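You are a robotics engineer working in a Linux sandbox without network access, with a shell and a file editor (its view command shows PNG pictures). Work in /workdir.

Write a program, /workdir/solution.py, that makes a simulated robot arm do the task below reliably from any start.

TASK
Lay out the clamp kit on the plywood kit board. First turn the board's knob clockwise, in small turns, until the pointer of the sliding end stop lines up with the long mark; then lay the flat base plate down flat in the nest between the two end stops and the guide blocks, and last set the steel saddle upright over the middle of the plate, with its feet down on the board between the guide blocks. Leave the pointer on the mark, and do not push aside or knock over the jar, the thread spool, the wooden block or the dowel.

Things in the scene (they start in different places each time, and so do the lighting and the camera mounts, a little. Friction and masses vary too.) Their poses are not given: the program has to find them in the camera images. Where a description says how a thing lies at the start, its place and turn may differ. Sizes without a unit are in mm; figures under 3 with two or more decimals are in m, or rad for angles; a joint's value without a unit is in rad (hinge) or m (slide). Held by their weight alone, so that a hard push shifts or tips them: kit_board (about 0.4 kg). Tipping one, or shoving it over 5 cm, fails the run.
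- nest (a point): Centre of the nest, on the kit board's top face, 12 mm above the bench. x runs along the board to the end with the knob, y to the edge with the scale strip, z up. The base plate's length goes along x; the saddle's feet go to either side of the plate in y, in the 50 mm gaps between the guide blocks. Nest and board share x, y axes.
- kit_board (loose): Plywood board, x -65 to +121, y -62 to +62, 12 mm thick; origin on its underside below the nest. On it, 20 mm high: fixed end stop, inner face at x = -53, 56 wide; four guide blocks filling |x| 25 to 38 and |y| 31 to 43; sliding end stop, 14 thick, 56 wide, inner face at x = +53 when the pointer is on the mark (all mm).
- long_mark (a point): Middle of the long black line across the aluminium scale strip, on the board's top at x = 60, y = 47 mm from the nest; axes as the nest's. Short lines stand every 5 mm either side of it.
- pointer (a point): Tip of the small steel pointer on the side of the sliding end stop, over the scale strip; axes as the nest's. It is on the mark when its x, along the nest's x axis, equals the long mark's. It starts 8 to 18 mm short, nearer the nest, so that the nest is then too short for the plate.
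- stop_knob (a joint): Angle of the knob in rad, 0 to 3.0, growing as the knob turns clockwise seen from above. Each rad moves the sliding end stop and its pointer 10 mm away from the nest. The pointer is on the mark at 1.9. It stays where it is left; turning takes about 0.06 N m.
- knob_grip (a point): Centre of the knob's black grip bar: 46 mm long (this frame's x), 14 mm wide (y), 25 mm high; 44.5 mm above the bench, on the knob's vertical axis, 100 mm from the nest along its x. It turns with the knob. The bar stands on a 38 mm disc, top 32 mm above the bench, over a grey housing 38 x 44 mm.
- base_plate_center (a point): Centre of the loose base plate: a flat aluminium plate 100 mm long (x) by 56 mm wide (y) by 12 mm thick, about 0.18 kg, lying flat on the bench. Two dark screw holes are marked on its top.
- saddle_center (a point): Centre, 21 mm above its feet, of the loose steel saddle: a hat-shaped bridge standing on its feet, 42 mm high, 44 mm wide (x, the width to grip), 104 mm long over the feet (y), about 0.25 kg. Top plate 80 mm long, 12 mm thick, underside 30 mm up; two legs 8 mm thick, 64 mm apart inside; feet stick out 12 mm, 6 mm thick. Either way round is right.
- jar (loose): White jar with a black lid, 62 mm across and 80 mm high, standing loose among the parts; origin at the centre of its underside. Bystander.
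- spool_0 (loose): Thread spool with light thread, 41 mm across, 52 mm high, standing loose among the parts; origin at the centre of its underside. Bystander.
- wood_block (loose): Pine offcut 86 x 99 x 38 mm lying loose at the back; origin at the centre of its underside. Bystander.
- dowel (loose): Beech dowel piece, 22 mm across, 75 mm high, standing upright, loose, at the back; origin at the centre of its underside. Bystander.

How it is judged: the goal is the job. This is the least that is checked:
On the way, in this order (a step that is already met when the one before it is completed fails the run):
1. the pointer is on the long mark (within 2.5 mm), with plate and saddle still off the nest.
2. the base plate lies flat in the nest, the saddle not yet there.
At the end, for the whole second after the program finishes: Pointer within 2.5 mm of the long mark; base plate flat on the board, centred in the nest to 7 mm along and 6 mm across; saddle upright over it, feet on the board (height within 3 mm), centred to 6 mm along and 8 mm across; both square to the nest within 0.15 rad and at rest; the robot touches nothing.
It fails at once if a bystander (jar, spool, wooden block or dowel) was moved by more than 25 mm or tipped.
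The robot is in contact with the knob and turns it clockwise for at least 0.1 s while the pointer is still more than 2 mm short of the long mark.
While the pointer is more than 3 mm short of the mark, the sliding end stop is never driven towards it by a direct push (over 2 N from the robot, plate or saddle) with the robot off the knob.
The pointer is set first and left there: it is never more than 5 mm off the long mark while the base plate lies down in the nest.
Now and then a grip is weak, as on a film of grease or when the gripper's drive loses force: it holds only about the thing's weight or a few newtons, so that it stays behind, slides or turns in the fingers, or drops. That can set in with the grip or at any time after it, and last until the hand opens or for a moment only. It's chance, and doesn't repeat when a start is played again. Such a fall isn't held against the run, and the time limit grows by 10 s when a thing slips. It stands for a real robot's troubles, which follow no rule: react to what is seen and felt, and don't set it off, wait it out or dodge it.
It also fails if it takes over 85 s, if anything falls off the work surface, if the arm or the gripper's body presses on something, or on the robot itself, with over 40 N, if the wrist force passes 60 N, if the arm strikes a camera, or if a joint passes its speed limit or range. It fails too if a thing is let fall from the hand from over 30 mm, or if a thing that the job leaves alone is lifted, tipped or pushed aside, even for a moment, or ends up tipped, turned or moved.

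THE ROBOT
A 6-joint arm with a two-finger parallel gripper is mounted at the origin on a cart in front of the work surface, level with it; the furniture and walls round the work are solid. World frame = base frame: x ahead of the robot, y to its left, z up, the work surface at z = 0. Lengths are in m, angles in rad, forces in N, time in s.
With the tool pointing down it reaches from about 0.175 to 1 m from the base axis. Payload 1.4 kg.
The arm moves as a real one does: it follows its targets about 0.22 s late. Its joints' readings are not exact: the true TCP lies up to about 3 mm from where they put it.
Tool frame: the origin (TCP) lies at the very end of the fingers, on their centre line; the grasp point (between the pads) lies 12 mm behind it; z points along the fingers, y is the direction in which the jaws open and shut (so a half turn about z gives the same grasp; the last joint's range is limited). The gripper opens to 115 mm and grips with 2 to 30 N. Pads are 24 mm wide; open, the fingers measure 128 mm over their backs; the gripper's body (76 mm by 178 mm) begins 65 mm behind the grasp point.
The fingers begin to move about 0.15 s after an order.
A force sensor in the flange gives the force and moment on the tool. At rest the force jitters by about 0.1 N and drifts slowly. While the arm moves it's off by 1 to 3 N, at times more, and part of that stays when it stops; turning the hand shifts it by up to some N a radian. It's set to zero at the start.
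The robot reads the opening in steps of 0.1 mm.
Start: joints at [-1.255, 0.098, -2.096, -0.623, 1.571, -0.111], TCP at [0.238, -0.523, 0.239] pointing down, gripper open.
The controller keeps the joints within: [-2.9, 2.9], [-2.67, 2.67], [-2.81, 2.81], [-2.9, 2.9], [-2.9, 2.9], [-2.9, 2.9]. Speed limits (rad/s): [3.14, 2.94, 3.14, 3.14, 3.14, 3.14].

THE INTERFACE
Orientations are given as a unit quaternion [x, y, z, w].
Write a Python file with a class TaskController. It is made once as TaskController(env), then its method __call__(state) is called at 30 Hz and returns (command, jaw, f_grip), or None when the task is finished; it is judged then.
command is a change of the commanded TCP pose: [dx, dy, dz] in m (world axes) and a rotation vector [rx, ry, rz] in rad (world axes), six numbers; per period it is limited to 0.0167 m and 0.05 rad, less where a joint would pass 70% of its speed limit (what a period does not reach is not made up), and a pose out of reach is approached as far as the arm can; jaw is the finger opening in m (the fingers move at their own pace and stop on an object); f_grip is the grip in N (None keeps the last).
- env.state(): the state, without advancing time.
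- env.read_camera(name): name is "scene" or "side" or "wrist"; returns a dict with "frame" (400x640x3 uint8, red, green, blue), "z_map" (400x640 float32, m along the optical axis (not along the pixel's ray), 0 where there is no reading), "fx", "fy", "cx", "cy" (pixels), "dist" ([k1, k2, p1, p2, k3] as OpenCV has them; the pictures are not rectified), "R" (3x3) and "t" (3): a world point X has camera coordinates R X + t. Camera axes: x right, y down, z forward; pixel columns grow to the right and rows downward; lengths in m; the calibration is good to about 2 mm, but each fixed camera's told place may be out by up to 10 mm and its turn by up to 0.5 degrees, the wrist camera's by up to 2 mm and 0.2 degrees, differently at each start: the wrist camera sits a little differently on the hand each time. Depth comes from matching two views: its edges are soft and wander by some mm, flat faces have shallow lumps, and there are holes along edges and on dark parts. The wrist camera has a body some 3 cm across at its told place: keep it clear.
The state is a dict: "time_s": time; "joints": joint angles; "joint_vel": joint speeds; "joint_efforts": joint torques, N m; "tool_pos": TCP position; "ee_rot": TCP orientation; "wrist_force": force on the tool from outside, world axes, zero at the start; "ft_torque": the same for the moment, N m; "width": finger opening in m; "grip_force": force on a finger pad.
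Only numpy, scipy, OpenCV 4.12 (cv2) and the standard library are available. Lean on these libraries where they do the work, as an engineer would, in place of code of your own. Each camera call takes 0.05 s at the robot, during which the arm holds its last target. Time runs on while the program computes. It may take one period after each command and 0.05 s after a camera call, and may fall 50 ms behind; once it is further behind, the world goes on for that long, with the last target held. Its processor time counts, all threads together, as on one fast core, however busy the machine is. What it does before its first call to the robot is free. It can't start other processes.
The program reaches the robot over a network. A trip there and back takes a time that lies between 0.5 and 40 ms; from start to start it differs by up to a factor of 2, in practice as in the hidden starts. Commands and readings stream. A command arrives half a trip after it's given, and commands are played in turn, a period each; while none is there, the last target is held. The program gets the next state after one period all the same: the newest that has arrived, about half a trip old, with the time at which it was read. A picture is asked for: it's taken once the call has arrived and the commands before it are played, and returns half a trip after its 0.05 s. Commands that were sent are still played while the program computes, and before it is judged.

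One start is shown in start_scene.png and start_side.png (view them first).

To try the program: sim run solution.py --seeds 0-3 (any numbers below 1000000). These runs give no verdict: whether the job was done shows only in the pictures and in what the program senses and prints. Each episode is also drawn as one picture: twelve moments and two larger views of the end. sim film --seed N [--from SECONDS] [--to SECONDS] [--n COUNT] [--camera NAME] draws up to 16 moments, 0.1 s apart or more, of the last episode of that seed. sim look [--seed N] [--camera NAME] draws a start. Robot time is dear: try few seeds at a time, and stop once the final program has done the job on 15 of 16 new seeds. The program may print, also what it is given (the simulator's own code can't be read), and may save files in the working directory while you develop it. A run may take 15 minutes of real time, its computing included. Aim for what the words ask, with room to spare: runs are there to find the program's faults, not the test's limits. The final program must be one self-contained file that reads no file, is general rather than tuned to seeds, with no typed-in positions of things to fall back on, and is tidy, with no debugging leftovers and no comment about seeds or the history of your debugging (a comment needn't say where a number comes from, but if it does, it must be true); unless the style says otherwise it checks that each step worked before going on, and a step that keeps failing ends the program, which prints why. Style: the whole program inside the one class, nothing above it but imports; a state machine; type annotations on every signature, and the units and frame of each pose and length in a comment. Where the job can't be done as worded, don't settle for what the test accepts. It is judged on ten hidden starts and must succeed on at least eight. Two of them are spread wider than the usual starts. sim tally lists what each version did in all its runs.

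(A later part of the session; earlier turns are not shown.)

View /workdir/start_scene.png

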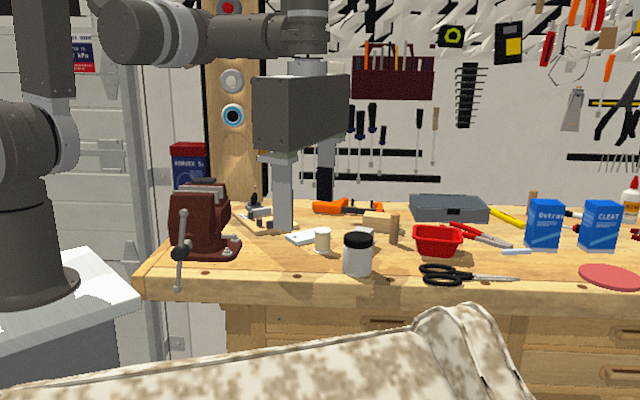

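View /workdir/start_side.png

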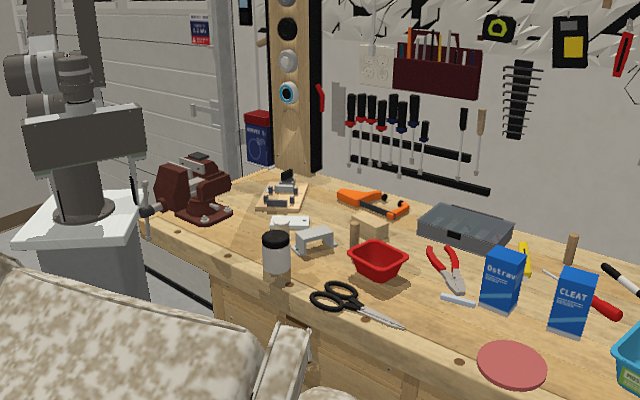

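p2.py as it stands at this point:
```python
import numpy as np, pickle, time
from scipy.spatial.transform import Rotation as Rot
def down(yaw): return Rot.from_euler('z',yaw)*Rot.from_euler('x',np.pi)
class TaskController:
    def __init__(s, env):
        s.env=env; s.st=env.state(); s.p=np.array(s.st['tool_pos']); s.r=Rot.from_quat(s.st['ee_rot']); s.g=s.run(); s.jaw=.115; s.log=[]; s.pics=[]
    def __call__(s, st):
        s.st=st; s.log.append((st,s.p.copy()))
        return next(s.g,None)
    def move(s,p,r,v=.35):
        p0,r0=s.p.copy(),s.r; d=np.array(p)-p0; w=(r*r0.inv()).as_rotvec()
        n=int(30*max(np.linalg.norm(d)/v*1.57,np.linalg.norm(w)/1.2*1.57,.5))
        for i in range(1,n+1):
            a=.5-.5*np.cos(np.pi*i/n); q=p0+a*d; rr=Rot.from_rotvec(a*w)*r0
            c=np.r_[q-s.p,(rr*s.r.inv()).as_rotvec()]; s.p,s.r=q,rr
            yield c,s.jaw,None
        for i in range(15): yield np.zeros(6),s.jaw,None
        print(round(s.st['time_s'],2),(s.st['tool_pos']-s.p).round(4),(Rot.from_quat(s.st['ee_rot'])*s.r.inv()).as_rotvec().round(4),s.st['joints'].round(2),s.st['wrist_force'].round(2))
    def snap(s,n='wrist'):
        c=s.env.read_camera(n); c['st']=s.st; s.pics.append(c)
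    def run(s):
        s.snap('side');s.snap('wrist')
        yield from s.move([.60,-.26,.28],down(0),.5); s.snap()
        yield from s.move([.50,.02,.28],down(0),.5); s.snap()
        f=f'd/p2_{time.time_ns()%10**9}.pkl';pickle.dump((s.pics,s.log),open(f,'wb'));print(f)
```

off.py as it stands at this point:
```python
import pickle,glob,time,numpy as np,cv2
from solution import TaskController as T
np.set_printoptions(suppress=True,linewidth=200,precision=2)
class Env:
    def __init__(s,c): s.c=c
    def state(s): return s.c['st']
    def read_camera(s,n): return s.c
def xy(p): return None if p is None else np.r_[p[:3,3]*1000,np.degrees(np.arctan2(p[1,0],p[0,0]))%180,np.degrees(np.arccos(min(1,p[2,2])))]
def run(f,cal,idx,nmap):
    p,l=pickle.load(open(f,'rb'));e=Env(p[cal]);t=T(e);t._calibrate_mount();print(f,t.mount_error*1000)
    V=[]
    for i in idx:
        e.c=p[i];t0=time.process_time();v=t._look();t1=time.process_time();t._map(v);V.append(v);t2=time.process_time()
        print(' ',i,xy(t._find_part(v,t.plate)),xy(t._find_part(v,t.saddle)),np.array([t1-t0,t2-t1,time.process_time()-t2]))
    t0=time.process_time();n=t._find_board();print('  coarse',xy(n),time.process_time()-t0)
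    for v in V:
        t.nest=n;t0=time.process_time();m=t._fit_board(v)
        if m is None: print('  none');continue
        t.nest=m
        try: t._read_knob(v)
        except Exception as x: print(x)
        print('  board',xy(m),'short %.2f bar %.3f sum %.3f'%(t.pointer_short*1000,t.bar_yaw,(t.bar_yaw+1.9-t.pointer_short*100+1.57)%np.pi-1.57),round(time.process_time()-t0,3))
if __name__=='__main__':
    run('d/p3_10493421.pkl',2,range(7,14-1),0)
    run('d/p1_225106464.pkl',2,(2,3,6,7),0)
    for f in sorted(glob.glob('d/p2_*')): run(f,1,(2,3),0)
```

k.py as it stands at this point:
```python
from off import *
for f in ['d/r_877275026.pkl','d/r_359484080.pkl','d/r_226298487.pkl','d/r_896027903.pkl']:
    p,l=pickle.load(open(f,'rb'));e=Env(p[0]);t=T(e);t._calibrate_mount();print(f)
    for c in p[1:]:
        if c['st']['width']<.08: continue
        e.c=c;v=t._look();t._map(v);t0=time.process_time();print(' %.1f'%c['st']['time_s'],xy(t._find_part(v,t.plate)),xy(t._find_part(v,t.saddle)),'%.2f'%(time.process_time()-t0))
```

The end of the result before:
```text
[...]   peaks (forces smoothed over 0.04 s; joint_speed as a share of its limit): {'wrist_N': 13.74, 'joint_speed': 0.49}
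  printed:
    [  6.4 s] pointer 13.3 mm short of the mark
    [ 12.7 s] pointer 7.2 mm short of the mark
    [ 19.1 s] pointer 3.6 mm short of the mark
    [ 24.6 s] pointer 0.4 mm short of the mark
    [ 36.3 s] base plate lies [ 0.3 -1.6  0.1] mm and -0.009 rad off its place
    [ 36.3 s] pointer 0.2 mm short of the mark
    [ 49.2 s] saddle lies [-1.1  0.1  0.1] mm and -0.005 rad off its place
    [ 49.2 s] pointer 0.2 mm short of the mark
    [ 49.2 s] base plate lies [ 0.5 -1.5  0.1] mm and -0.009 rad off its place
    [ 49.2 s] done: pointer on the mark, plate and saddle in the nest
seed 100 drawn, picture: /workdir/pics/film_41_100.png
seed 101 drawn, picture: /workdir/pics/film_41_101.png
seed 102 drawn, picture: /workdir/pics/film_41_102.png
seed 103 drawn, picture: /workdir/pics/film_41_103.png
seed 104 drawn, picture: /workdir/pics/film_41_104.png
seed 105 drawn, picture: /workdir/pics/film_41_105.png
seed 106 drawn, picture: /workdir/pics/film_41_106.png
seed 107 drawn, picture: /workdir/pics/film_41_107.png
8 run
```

```bash
cd /workdir; sim run solution.py --seeds 108-115 > o2.txt; grep -vE "short of the mark|printed|drawn" o2.txt | cut -c1-170; grep -B2 "done:" o2.txt | grep short
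```

```text
seed 108: ran (55.48 s, 1.47 s of it while the program computed)
  peaks (forces smoothed over 0.04 s; joint_speed as a share of its limit): {'wrist_N': 10.47, 'joint_speed': 0.49}
    [ 37.6 s] base plate lies [ 0.6 -1.4  0.1] mm and -0.017 rad off its place
    [ 43.0 s] PICK (saddle next): the saddle slipped out of the fingers
    [ 54.1 s] saddle lies [-0.9  0.1  0. ] mm and -0.003 rad off its place
    [ 54.1 s] base plate lies [ 0.6 -1.8  0.1] mm and -0.013 rad off its place
    [ 54.1 s] done: pointer on the mark, plate and saddle in the nest
seed 109: ran (58.08 s, 1.27 s of it while the program computed)
  peaks (forces smoothed over 0.04 s; joint_speed as a share of its limit): {'wrist_N': 11.76, 'joint_speed': 0.49}
    [ 27.1 s] holding the base plate: it is held loosely or awkwardly
    [ 44.2 s] base plate lies [-1.6 -0.9  0.1] mm and 0.005 rad off its place
    [ 56.8 s] saddle lies [-0.9  0.2  0.1] mm and -0.001 rad off its place
    [ 56.8 s] base plate lies [-0.8 -1.2 -0. ] mm and 0.007 rad off its place
    [ 56.8 s] done: pointer on the mark, plate and saddle in the nest
seed 110: ran (48.35 s, 1.18 s of it while the program computed)
  peaks (forces smoothed over 0.04 s; joint_speed as a share of its limit): {'wrist_N': 11.0, 'joint_speed': 0.49}
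    [ 35.4 s] base plate lies [ 0.6 -0.8  0.2] mm and -0.009 rad off its place
    [ 47.0 s] saddle lies [-0.9  0.1 -0.1] mm and -0.007 rad off its place
    [ 47.0 s] base plate lies [ 0.7 -1.   0. ] mm and -0.008 rad off its place
    [ 47.0 s] done: pointer on the mark, plate and saddle in the nest
seed 111: ran (43.1 s, 1.08 s of it while the program computed)
  peaks (forces smoothed over 0.04 s; joint_speed as a share of its limit): {'wrist_N': 9.53, 'joint_speed': 0.49}
    [ 29.7 s] base plate lies [ 0.4 -1.4  0.1] mm and -0.010 rad off its place
    [ 41.7 s] saddle lies [-1.1 -0.4  0.1] mm and -0.013 rad off its place
    [ 41.7 s] base plate lies [-0.  -1.5  0.1] mm and -0.012 rad off its place
    [ 41.7 s] done: pointer on the mark, plate and saddle in the nest
seed 112: ran (50.68 s, 1.45 s of it while the program computed)
  peaks (forces smoothed over 0.04 s; joint_speed as a share of its limit): {'wrist_N': 11.14, 'joint_speed': 0.49}
    [ 38.0 s] base plate lies [ 1.7 -0.4  0.2] mm and 0.004 rad off its place
    [ 49.3 s] saddle lies [-0.  -0.1 -0.2] mm and -0.012 rad off its place
    [ 49.3 s] base plate lies [ 1.3 -0.7  0. ] mm and 0.008 rad off its place
    [ 49.3 s] done: pointer on the mark, plate and saddle in the nest
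seed 113: ran (50.42 s, 1.07 s of it while the program computed)
  peaks (forces smoothed over 0.04 s; joint_speed as a share of its limit): {'wrist_N': 13.4, 'joint_speed': 0.49}
    [ 37.1 s] base plate lies [ 0.3 -1.1  0.1] mm and -0.001 rad off its place
    [ 49.1 s] saddle lies [-0.9 -0.1  0.2] mm and -0.008 rad off its place
    [ 49.1 s] base plate lies [ 0.7 -1.1  0.1] mm and 0.002 rad off its place
    [ 49.1 s] done: pointer on the mark, plate and saddle in the nest
seed 114: ran (46.95 s, 1.26 s of it while the program computed)
  peaks (forces smoothed over 0.04 s; joint_speed as a share of its limit): {'wrist_N': 9.56, 'joint_speed': 0.49}
    [ 34.6 s] base plate lies [ 0.3 -0.6  0.1] mm and 0.001 rad off its place
    [ 45.6 s] saddle lies [-0.7 -0.9  0.2] mm and 0.008 rad off its place
    [ 45.6 s] base plate lies [ 0.  -0.5  0.1] mm and 0.003 rad off its place
    [ 45.6 s] done: pointer on the mark, plate and saddle in the nest
seed 115: ran (53.7 s, 1.57 s of it while the program computed)
  peaks (forces smoothed over 0.04 s; joint_speed as a share of its limit): {'wrist_N': 10.26, 'joint_speed': 0.49}
    [ 38.5 s] base plate lies [ 0.1 -0.8  0.2] mm and -0.008 rad off its place
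    [ 52.4 s] saddle lies [0.1 0.4 0.1] mm and -0.011 rad off its place
    [ 52.4 s] base plate lies [ 0.2 -0.9  0. ] mm and -0.006 rad off its place
    [ 52.4 s] done: pointer on the mark, plate and saddle in the nest
8 run
    [ 54.1 s] pointer 0.0 mm short of the mark
    [ 56.8 s] pointer 0.5 mm short of the mark
    [ 47.0 s] pointer 0.1 mm short of the mark
    [ 41.7 s] pointer 0.4 mm short of the mark
    [ 49.3 s] pointer 0.3 mm short of the mark
    [ 49.1 s] pointer -0.1 mm short of the mark
    [ 45.6 s] pointer 0.7 mm short of the mark
    [ 52.4 s] pointer 0.4 mm short of the mark
```

```bash
cd /workdir; cat > ck.py <<'E'
import glob,cv2,numpy as np,subprocess
W=[];D=[]
for s in range(100,116):
    f=sorted(glob.glob(f'pics/film_*_{s}.png'))[-1];im=cv2.imread(f);W.append(cv2.putText(im[715:965,140:520].copy(),str(s),(4,18),0,.6,(0,0,255),2))
    o=subprocess.run(f'sim film --seed {s} --n 2 --camera side',shell=True,capture_output=True,text=True).stdout.split()[-1];a=cv2.imread(o);D.append(a)
print(a.shape)
cv2.imwrite('m.png',np.vstack([np.hstack(W[i:i+4]) for i in range(0,16,4)]))
import pickle;pickle.dump(D,open('d/D.pkl','wb'));cv2.imwrite('m2.png',D[0])
E
python3 ck.py
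```

View /workdir/m.png

View /workdir/m2.png

```text
(450, 1200, 3)
```

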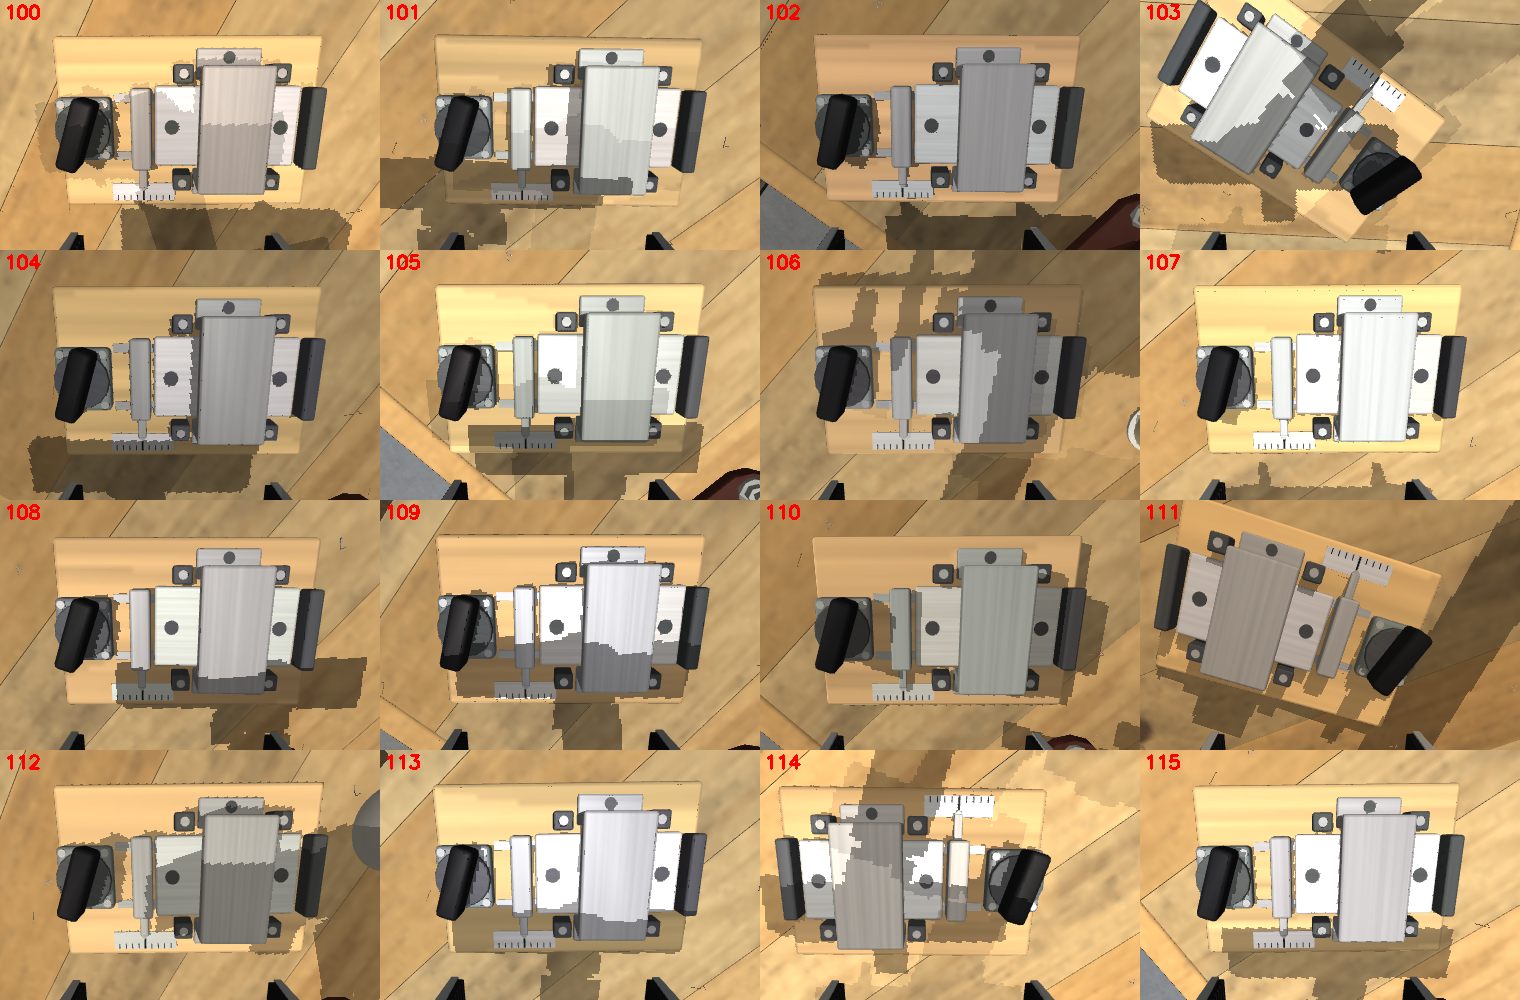

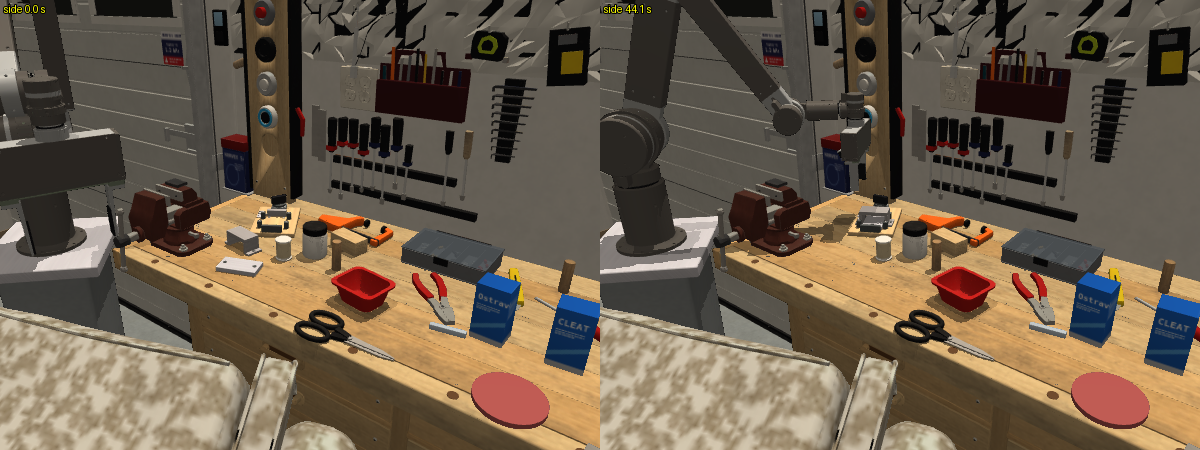

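```bash
cd /workdir; python3 - <<'E'
import pickle,cv2,numpy as np
D=pickle.load(open('d/D.pkl','rb'));T=[]
for s,a in zip(range(100,116),D):
    x,y=a[175:335,180:420],a[175:335,780:1020]
    g=lambda i:cv2.cvtColor(i,cv2.COLOR_BGR2GRAY)
    T.append(cv2.putText(cv2.resize(np.dstack([g(x),g(x),g(y)]),None,fx=1.7,fy=1.7),str(s),(4,18),0,.6,(0,255,0),2))
cv2.imwrite('m.png',np.vstack([np.hstack(T[i:i+4]) for i in range(0,16,4)]))
E
mkdir -p old; mv d/p2_* old/; sim run p2.py --seeds 111,100 | grep pkl; cat > k.py <<'E'
from off import *
for f in sorted(glob.glob('d/p2_*')):
    p,l=pickle.load(open(f,'rb'));e=Env(p[1]);t=T(e);t._calibrate_mount()
    for c in p[2:]:
        e.c=c;v=t._look();t._map(v);S=cv2.cvtColor(c['frame'],cv2.COLOR_RGB2HSV)[...,1];P=v.points;z=P[...,2]-t.bench_z;o=[]
        for part in (t.plate,t.saddle):
            q=t._find_part(v,part)
            if q is None: o.append(None);continue
            L=t._apply(np.linalg.inv(q),P.reshape(-1,3));m=np.all(abs(L)<(part.length/2-.003,part.width/2-.003,.003),1);o.append(np.percentile(S.ravel()[m],[50,98]))
        print(f,o,'bench',np.percentile(S[abs(z)<.003],[50]))
E
OPENBLAS_NUM_THREADS=1 python3 k.py
```

View /workdir/m.png

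```text
    d/p2_218381745.pkl
    d/p2_377674325.pkl
d/p2_218381745.pkl [array([10., 22.]), array([23., 25.])] bench [99.]
d/p2_218381745.pkl [array([10., 23.]), array([24., 26.])] bench [100.]
d/p2_377674325.pkl [array([ 7., 18.]), array([19., 20.])] bench [94.]
d/p2_377674325.pkl [array([ 3., 12.]), array([18., 20.])] bench [94.]
```

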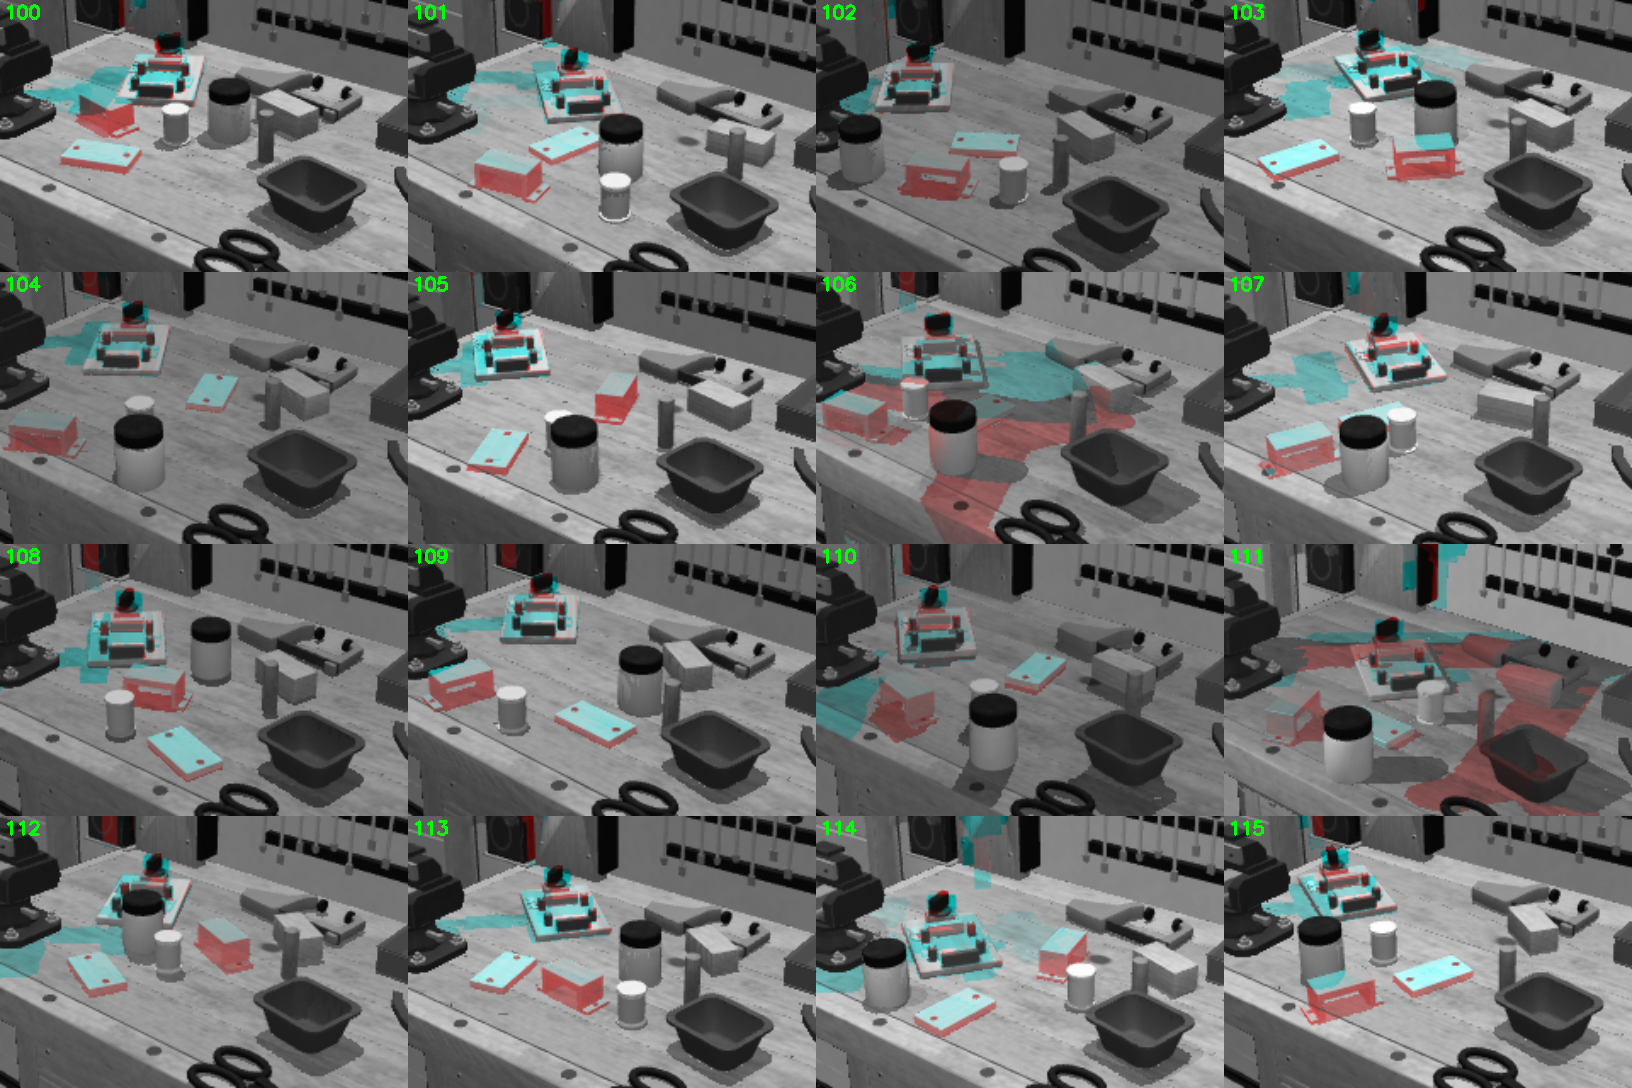

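```bash
cd /workdir; python3 - <<'E'
import ast
t=ast.parse(open('solution.py').read())
print([type(n).__name__ for n in t.body])
print('unannotated:',[f.name for f in ast.walk(t) if isinstance(f,ast.FunctionDef) and (f.returns is None or any(a.annotation is None and a.arg!='self' for a in f.args.args))])
E
grep -niE "seed|debug|pickle|open\(" solution.py | grep -v "_open("; sim tally | tail -25; mkdir -p dev && mv *.pkl o2.txt m*.png d old dev/ 2>/dev/null; for f in *.py; do [ $f != solution.py ] && mv $f dev/; done; rm -rf __pycache__; ls
```

```text
['Import', 'ImportFrom', 'ImportFrom', 'ImportFrom', 'Import', 'Import', 'ImportFrom', 'ImportFrom', 'ClassDef']
unannotated: []
versions 1-4: 15 runs
version 5, dev.py: 1 runs, on seeds 3; peak wrist force 2 N, highest fall 0 mm, largest shift of a thing to be left alone 0 mm
version 6, dev.py: 1 runs, on seeds 3; peak wrist force 15 N, highest fall 0 mm, largest shift of a thing to be left alone 0 mm
version 7, dev.py: 1 runs, on seeds 3; peak wrist force 13 N, highest fall 0 mm, largest shift of a thing to be left alone 0 mm
version 8, dev.py: 6 runs, on seeds 10-15; peak wrist force 15 N, highest fall 0 mm, largest shift of a thing to be left alone 0 mm
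version 9, i1.py: 1 runs, on seeds 16; peak wrist force 11 N, highest fall 0 mm, largest shift of a thing to be left alone 0 mm
version 10, i2.py: 1 runs, on seeds 17; peak wrist force 10 N, highest fall 19 mm, largest shift of a thing to be left alone 0 mm
version 11, i1.py: 1 runs, on seeds 17; peak wrist force 10 N, highest fall 4 mm, largest shift of a thing to be left alone 0 mm
version 12, i2.py: 2 runs, on seeds 16,18; peak wrist force 13 N, highest fall 2 mm, largest shift of a thing to be left alone 0 mm
version 13, i2.py: 2 runs, on seeds 16,18; peak wrist force 12 N, highest fall 4 mm, largest shift of a thing to be left alone 0 mm
version 14, i2.py: 2 runs, on seeds 16,18; peak wrist force 14 N, highest fall 2 mm, largest shift of a thing to be left alone 0 mm
version 15, i1.py: 2 runs, on seeds 17,19; peak wrist force 11 N, highest fall 24 mm, largest shift of a thing to be left alone 35 mm
version 16, solution.py as it stands: 16 runs, on seeds 100-115; peak wrist force 16 N, highest fall 0 mm, largest shift of a thing to be left alone 0 mm
dev
pics
solution.py
start_scene.png
start_side.png
```

```bash
cd /workdir; sim film --seed 19 --from 30.6 --to 39.6 --n 16 --camera side; sim film --seed 19 --n 2 --camera side; sim film --seed 17 --n 2 --camera side; sim film --seed 19 --from 31.0 --to 32.5 --n 16 --camera wrist
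```

```text
picture: /workdir/pics/part_19_19.png
picture: /workdir/pics/part_20_19.png
picture: /workdir/pics/part_21_17.png
picture: /workdir/pics/part_22_19.png
```

View /workdir/pics/part_20_19.png

View /workdir/pics/part_21_17.png

View /workdir/pics/part_22_19.png

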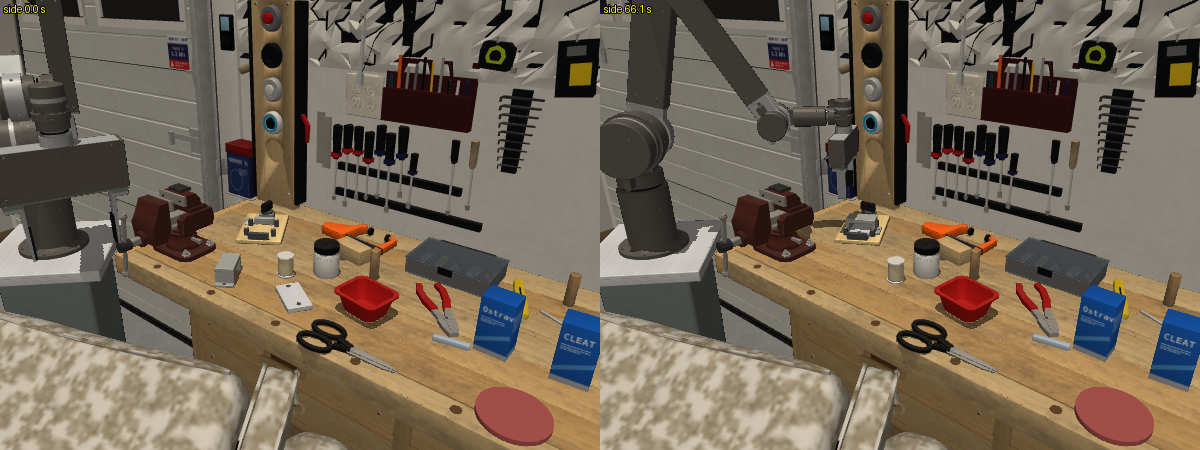

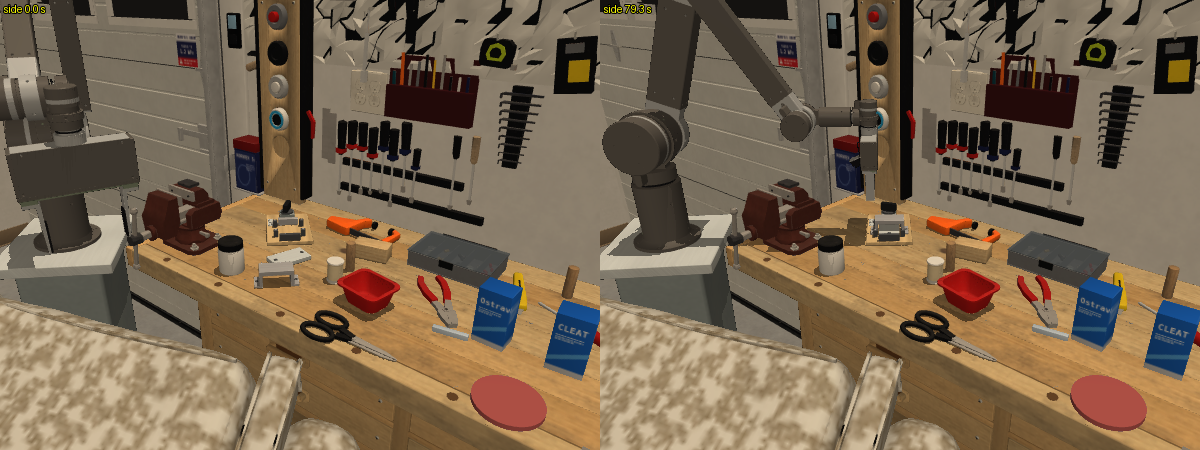

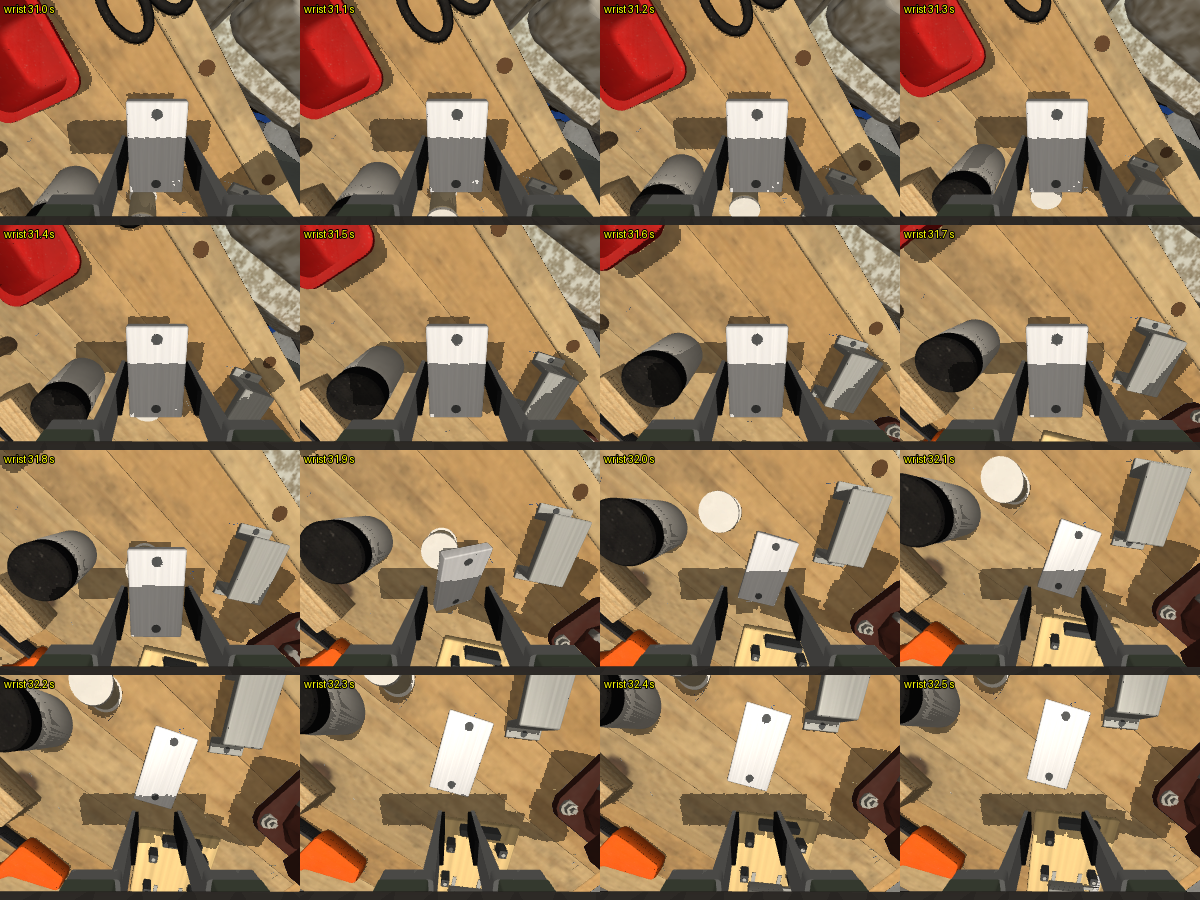

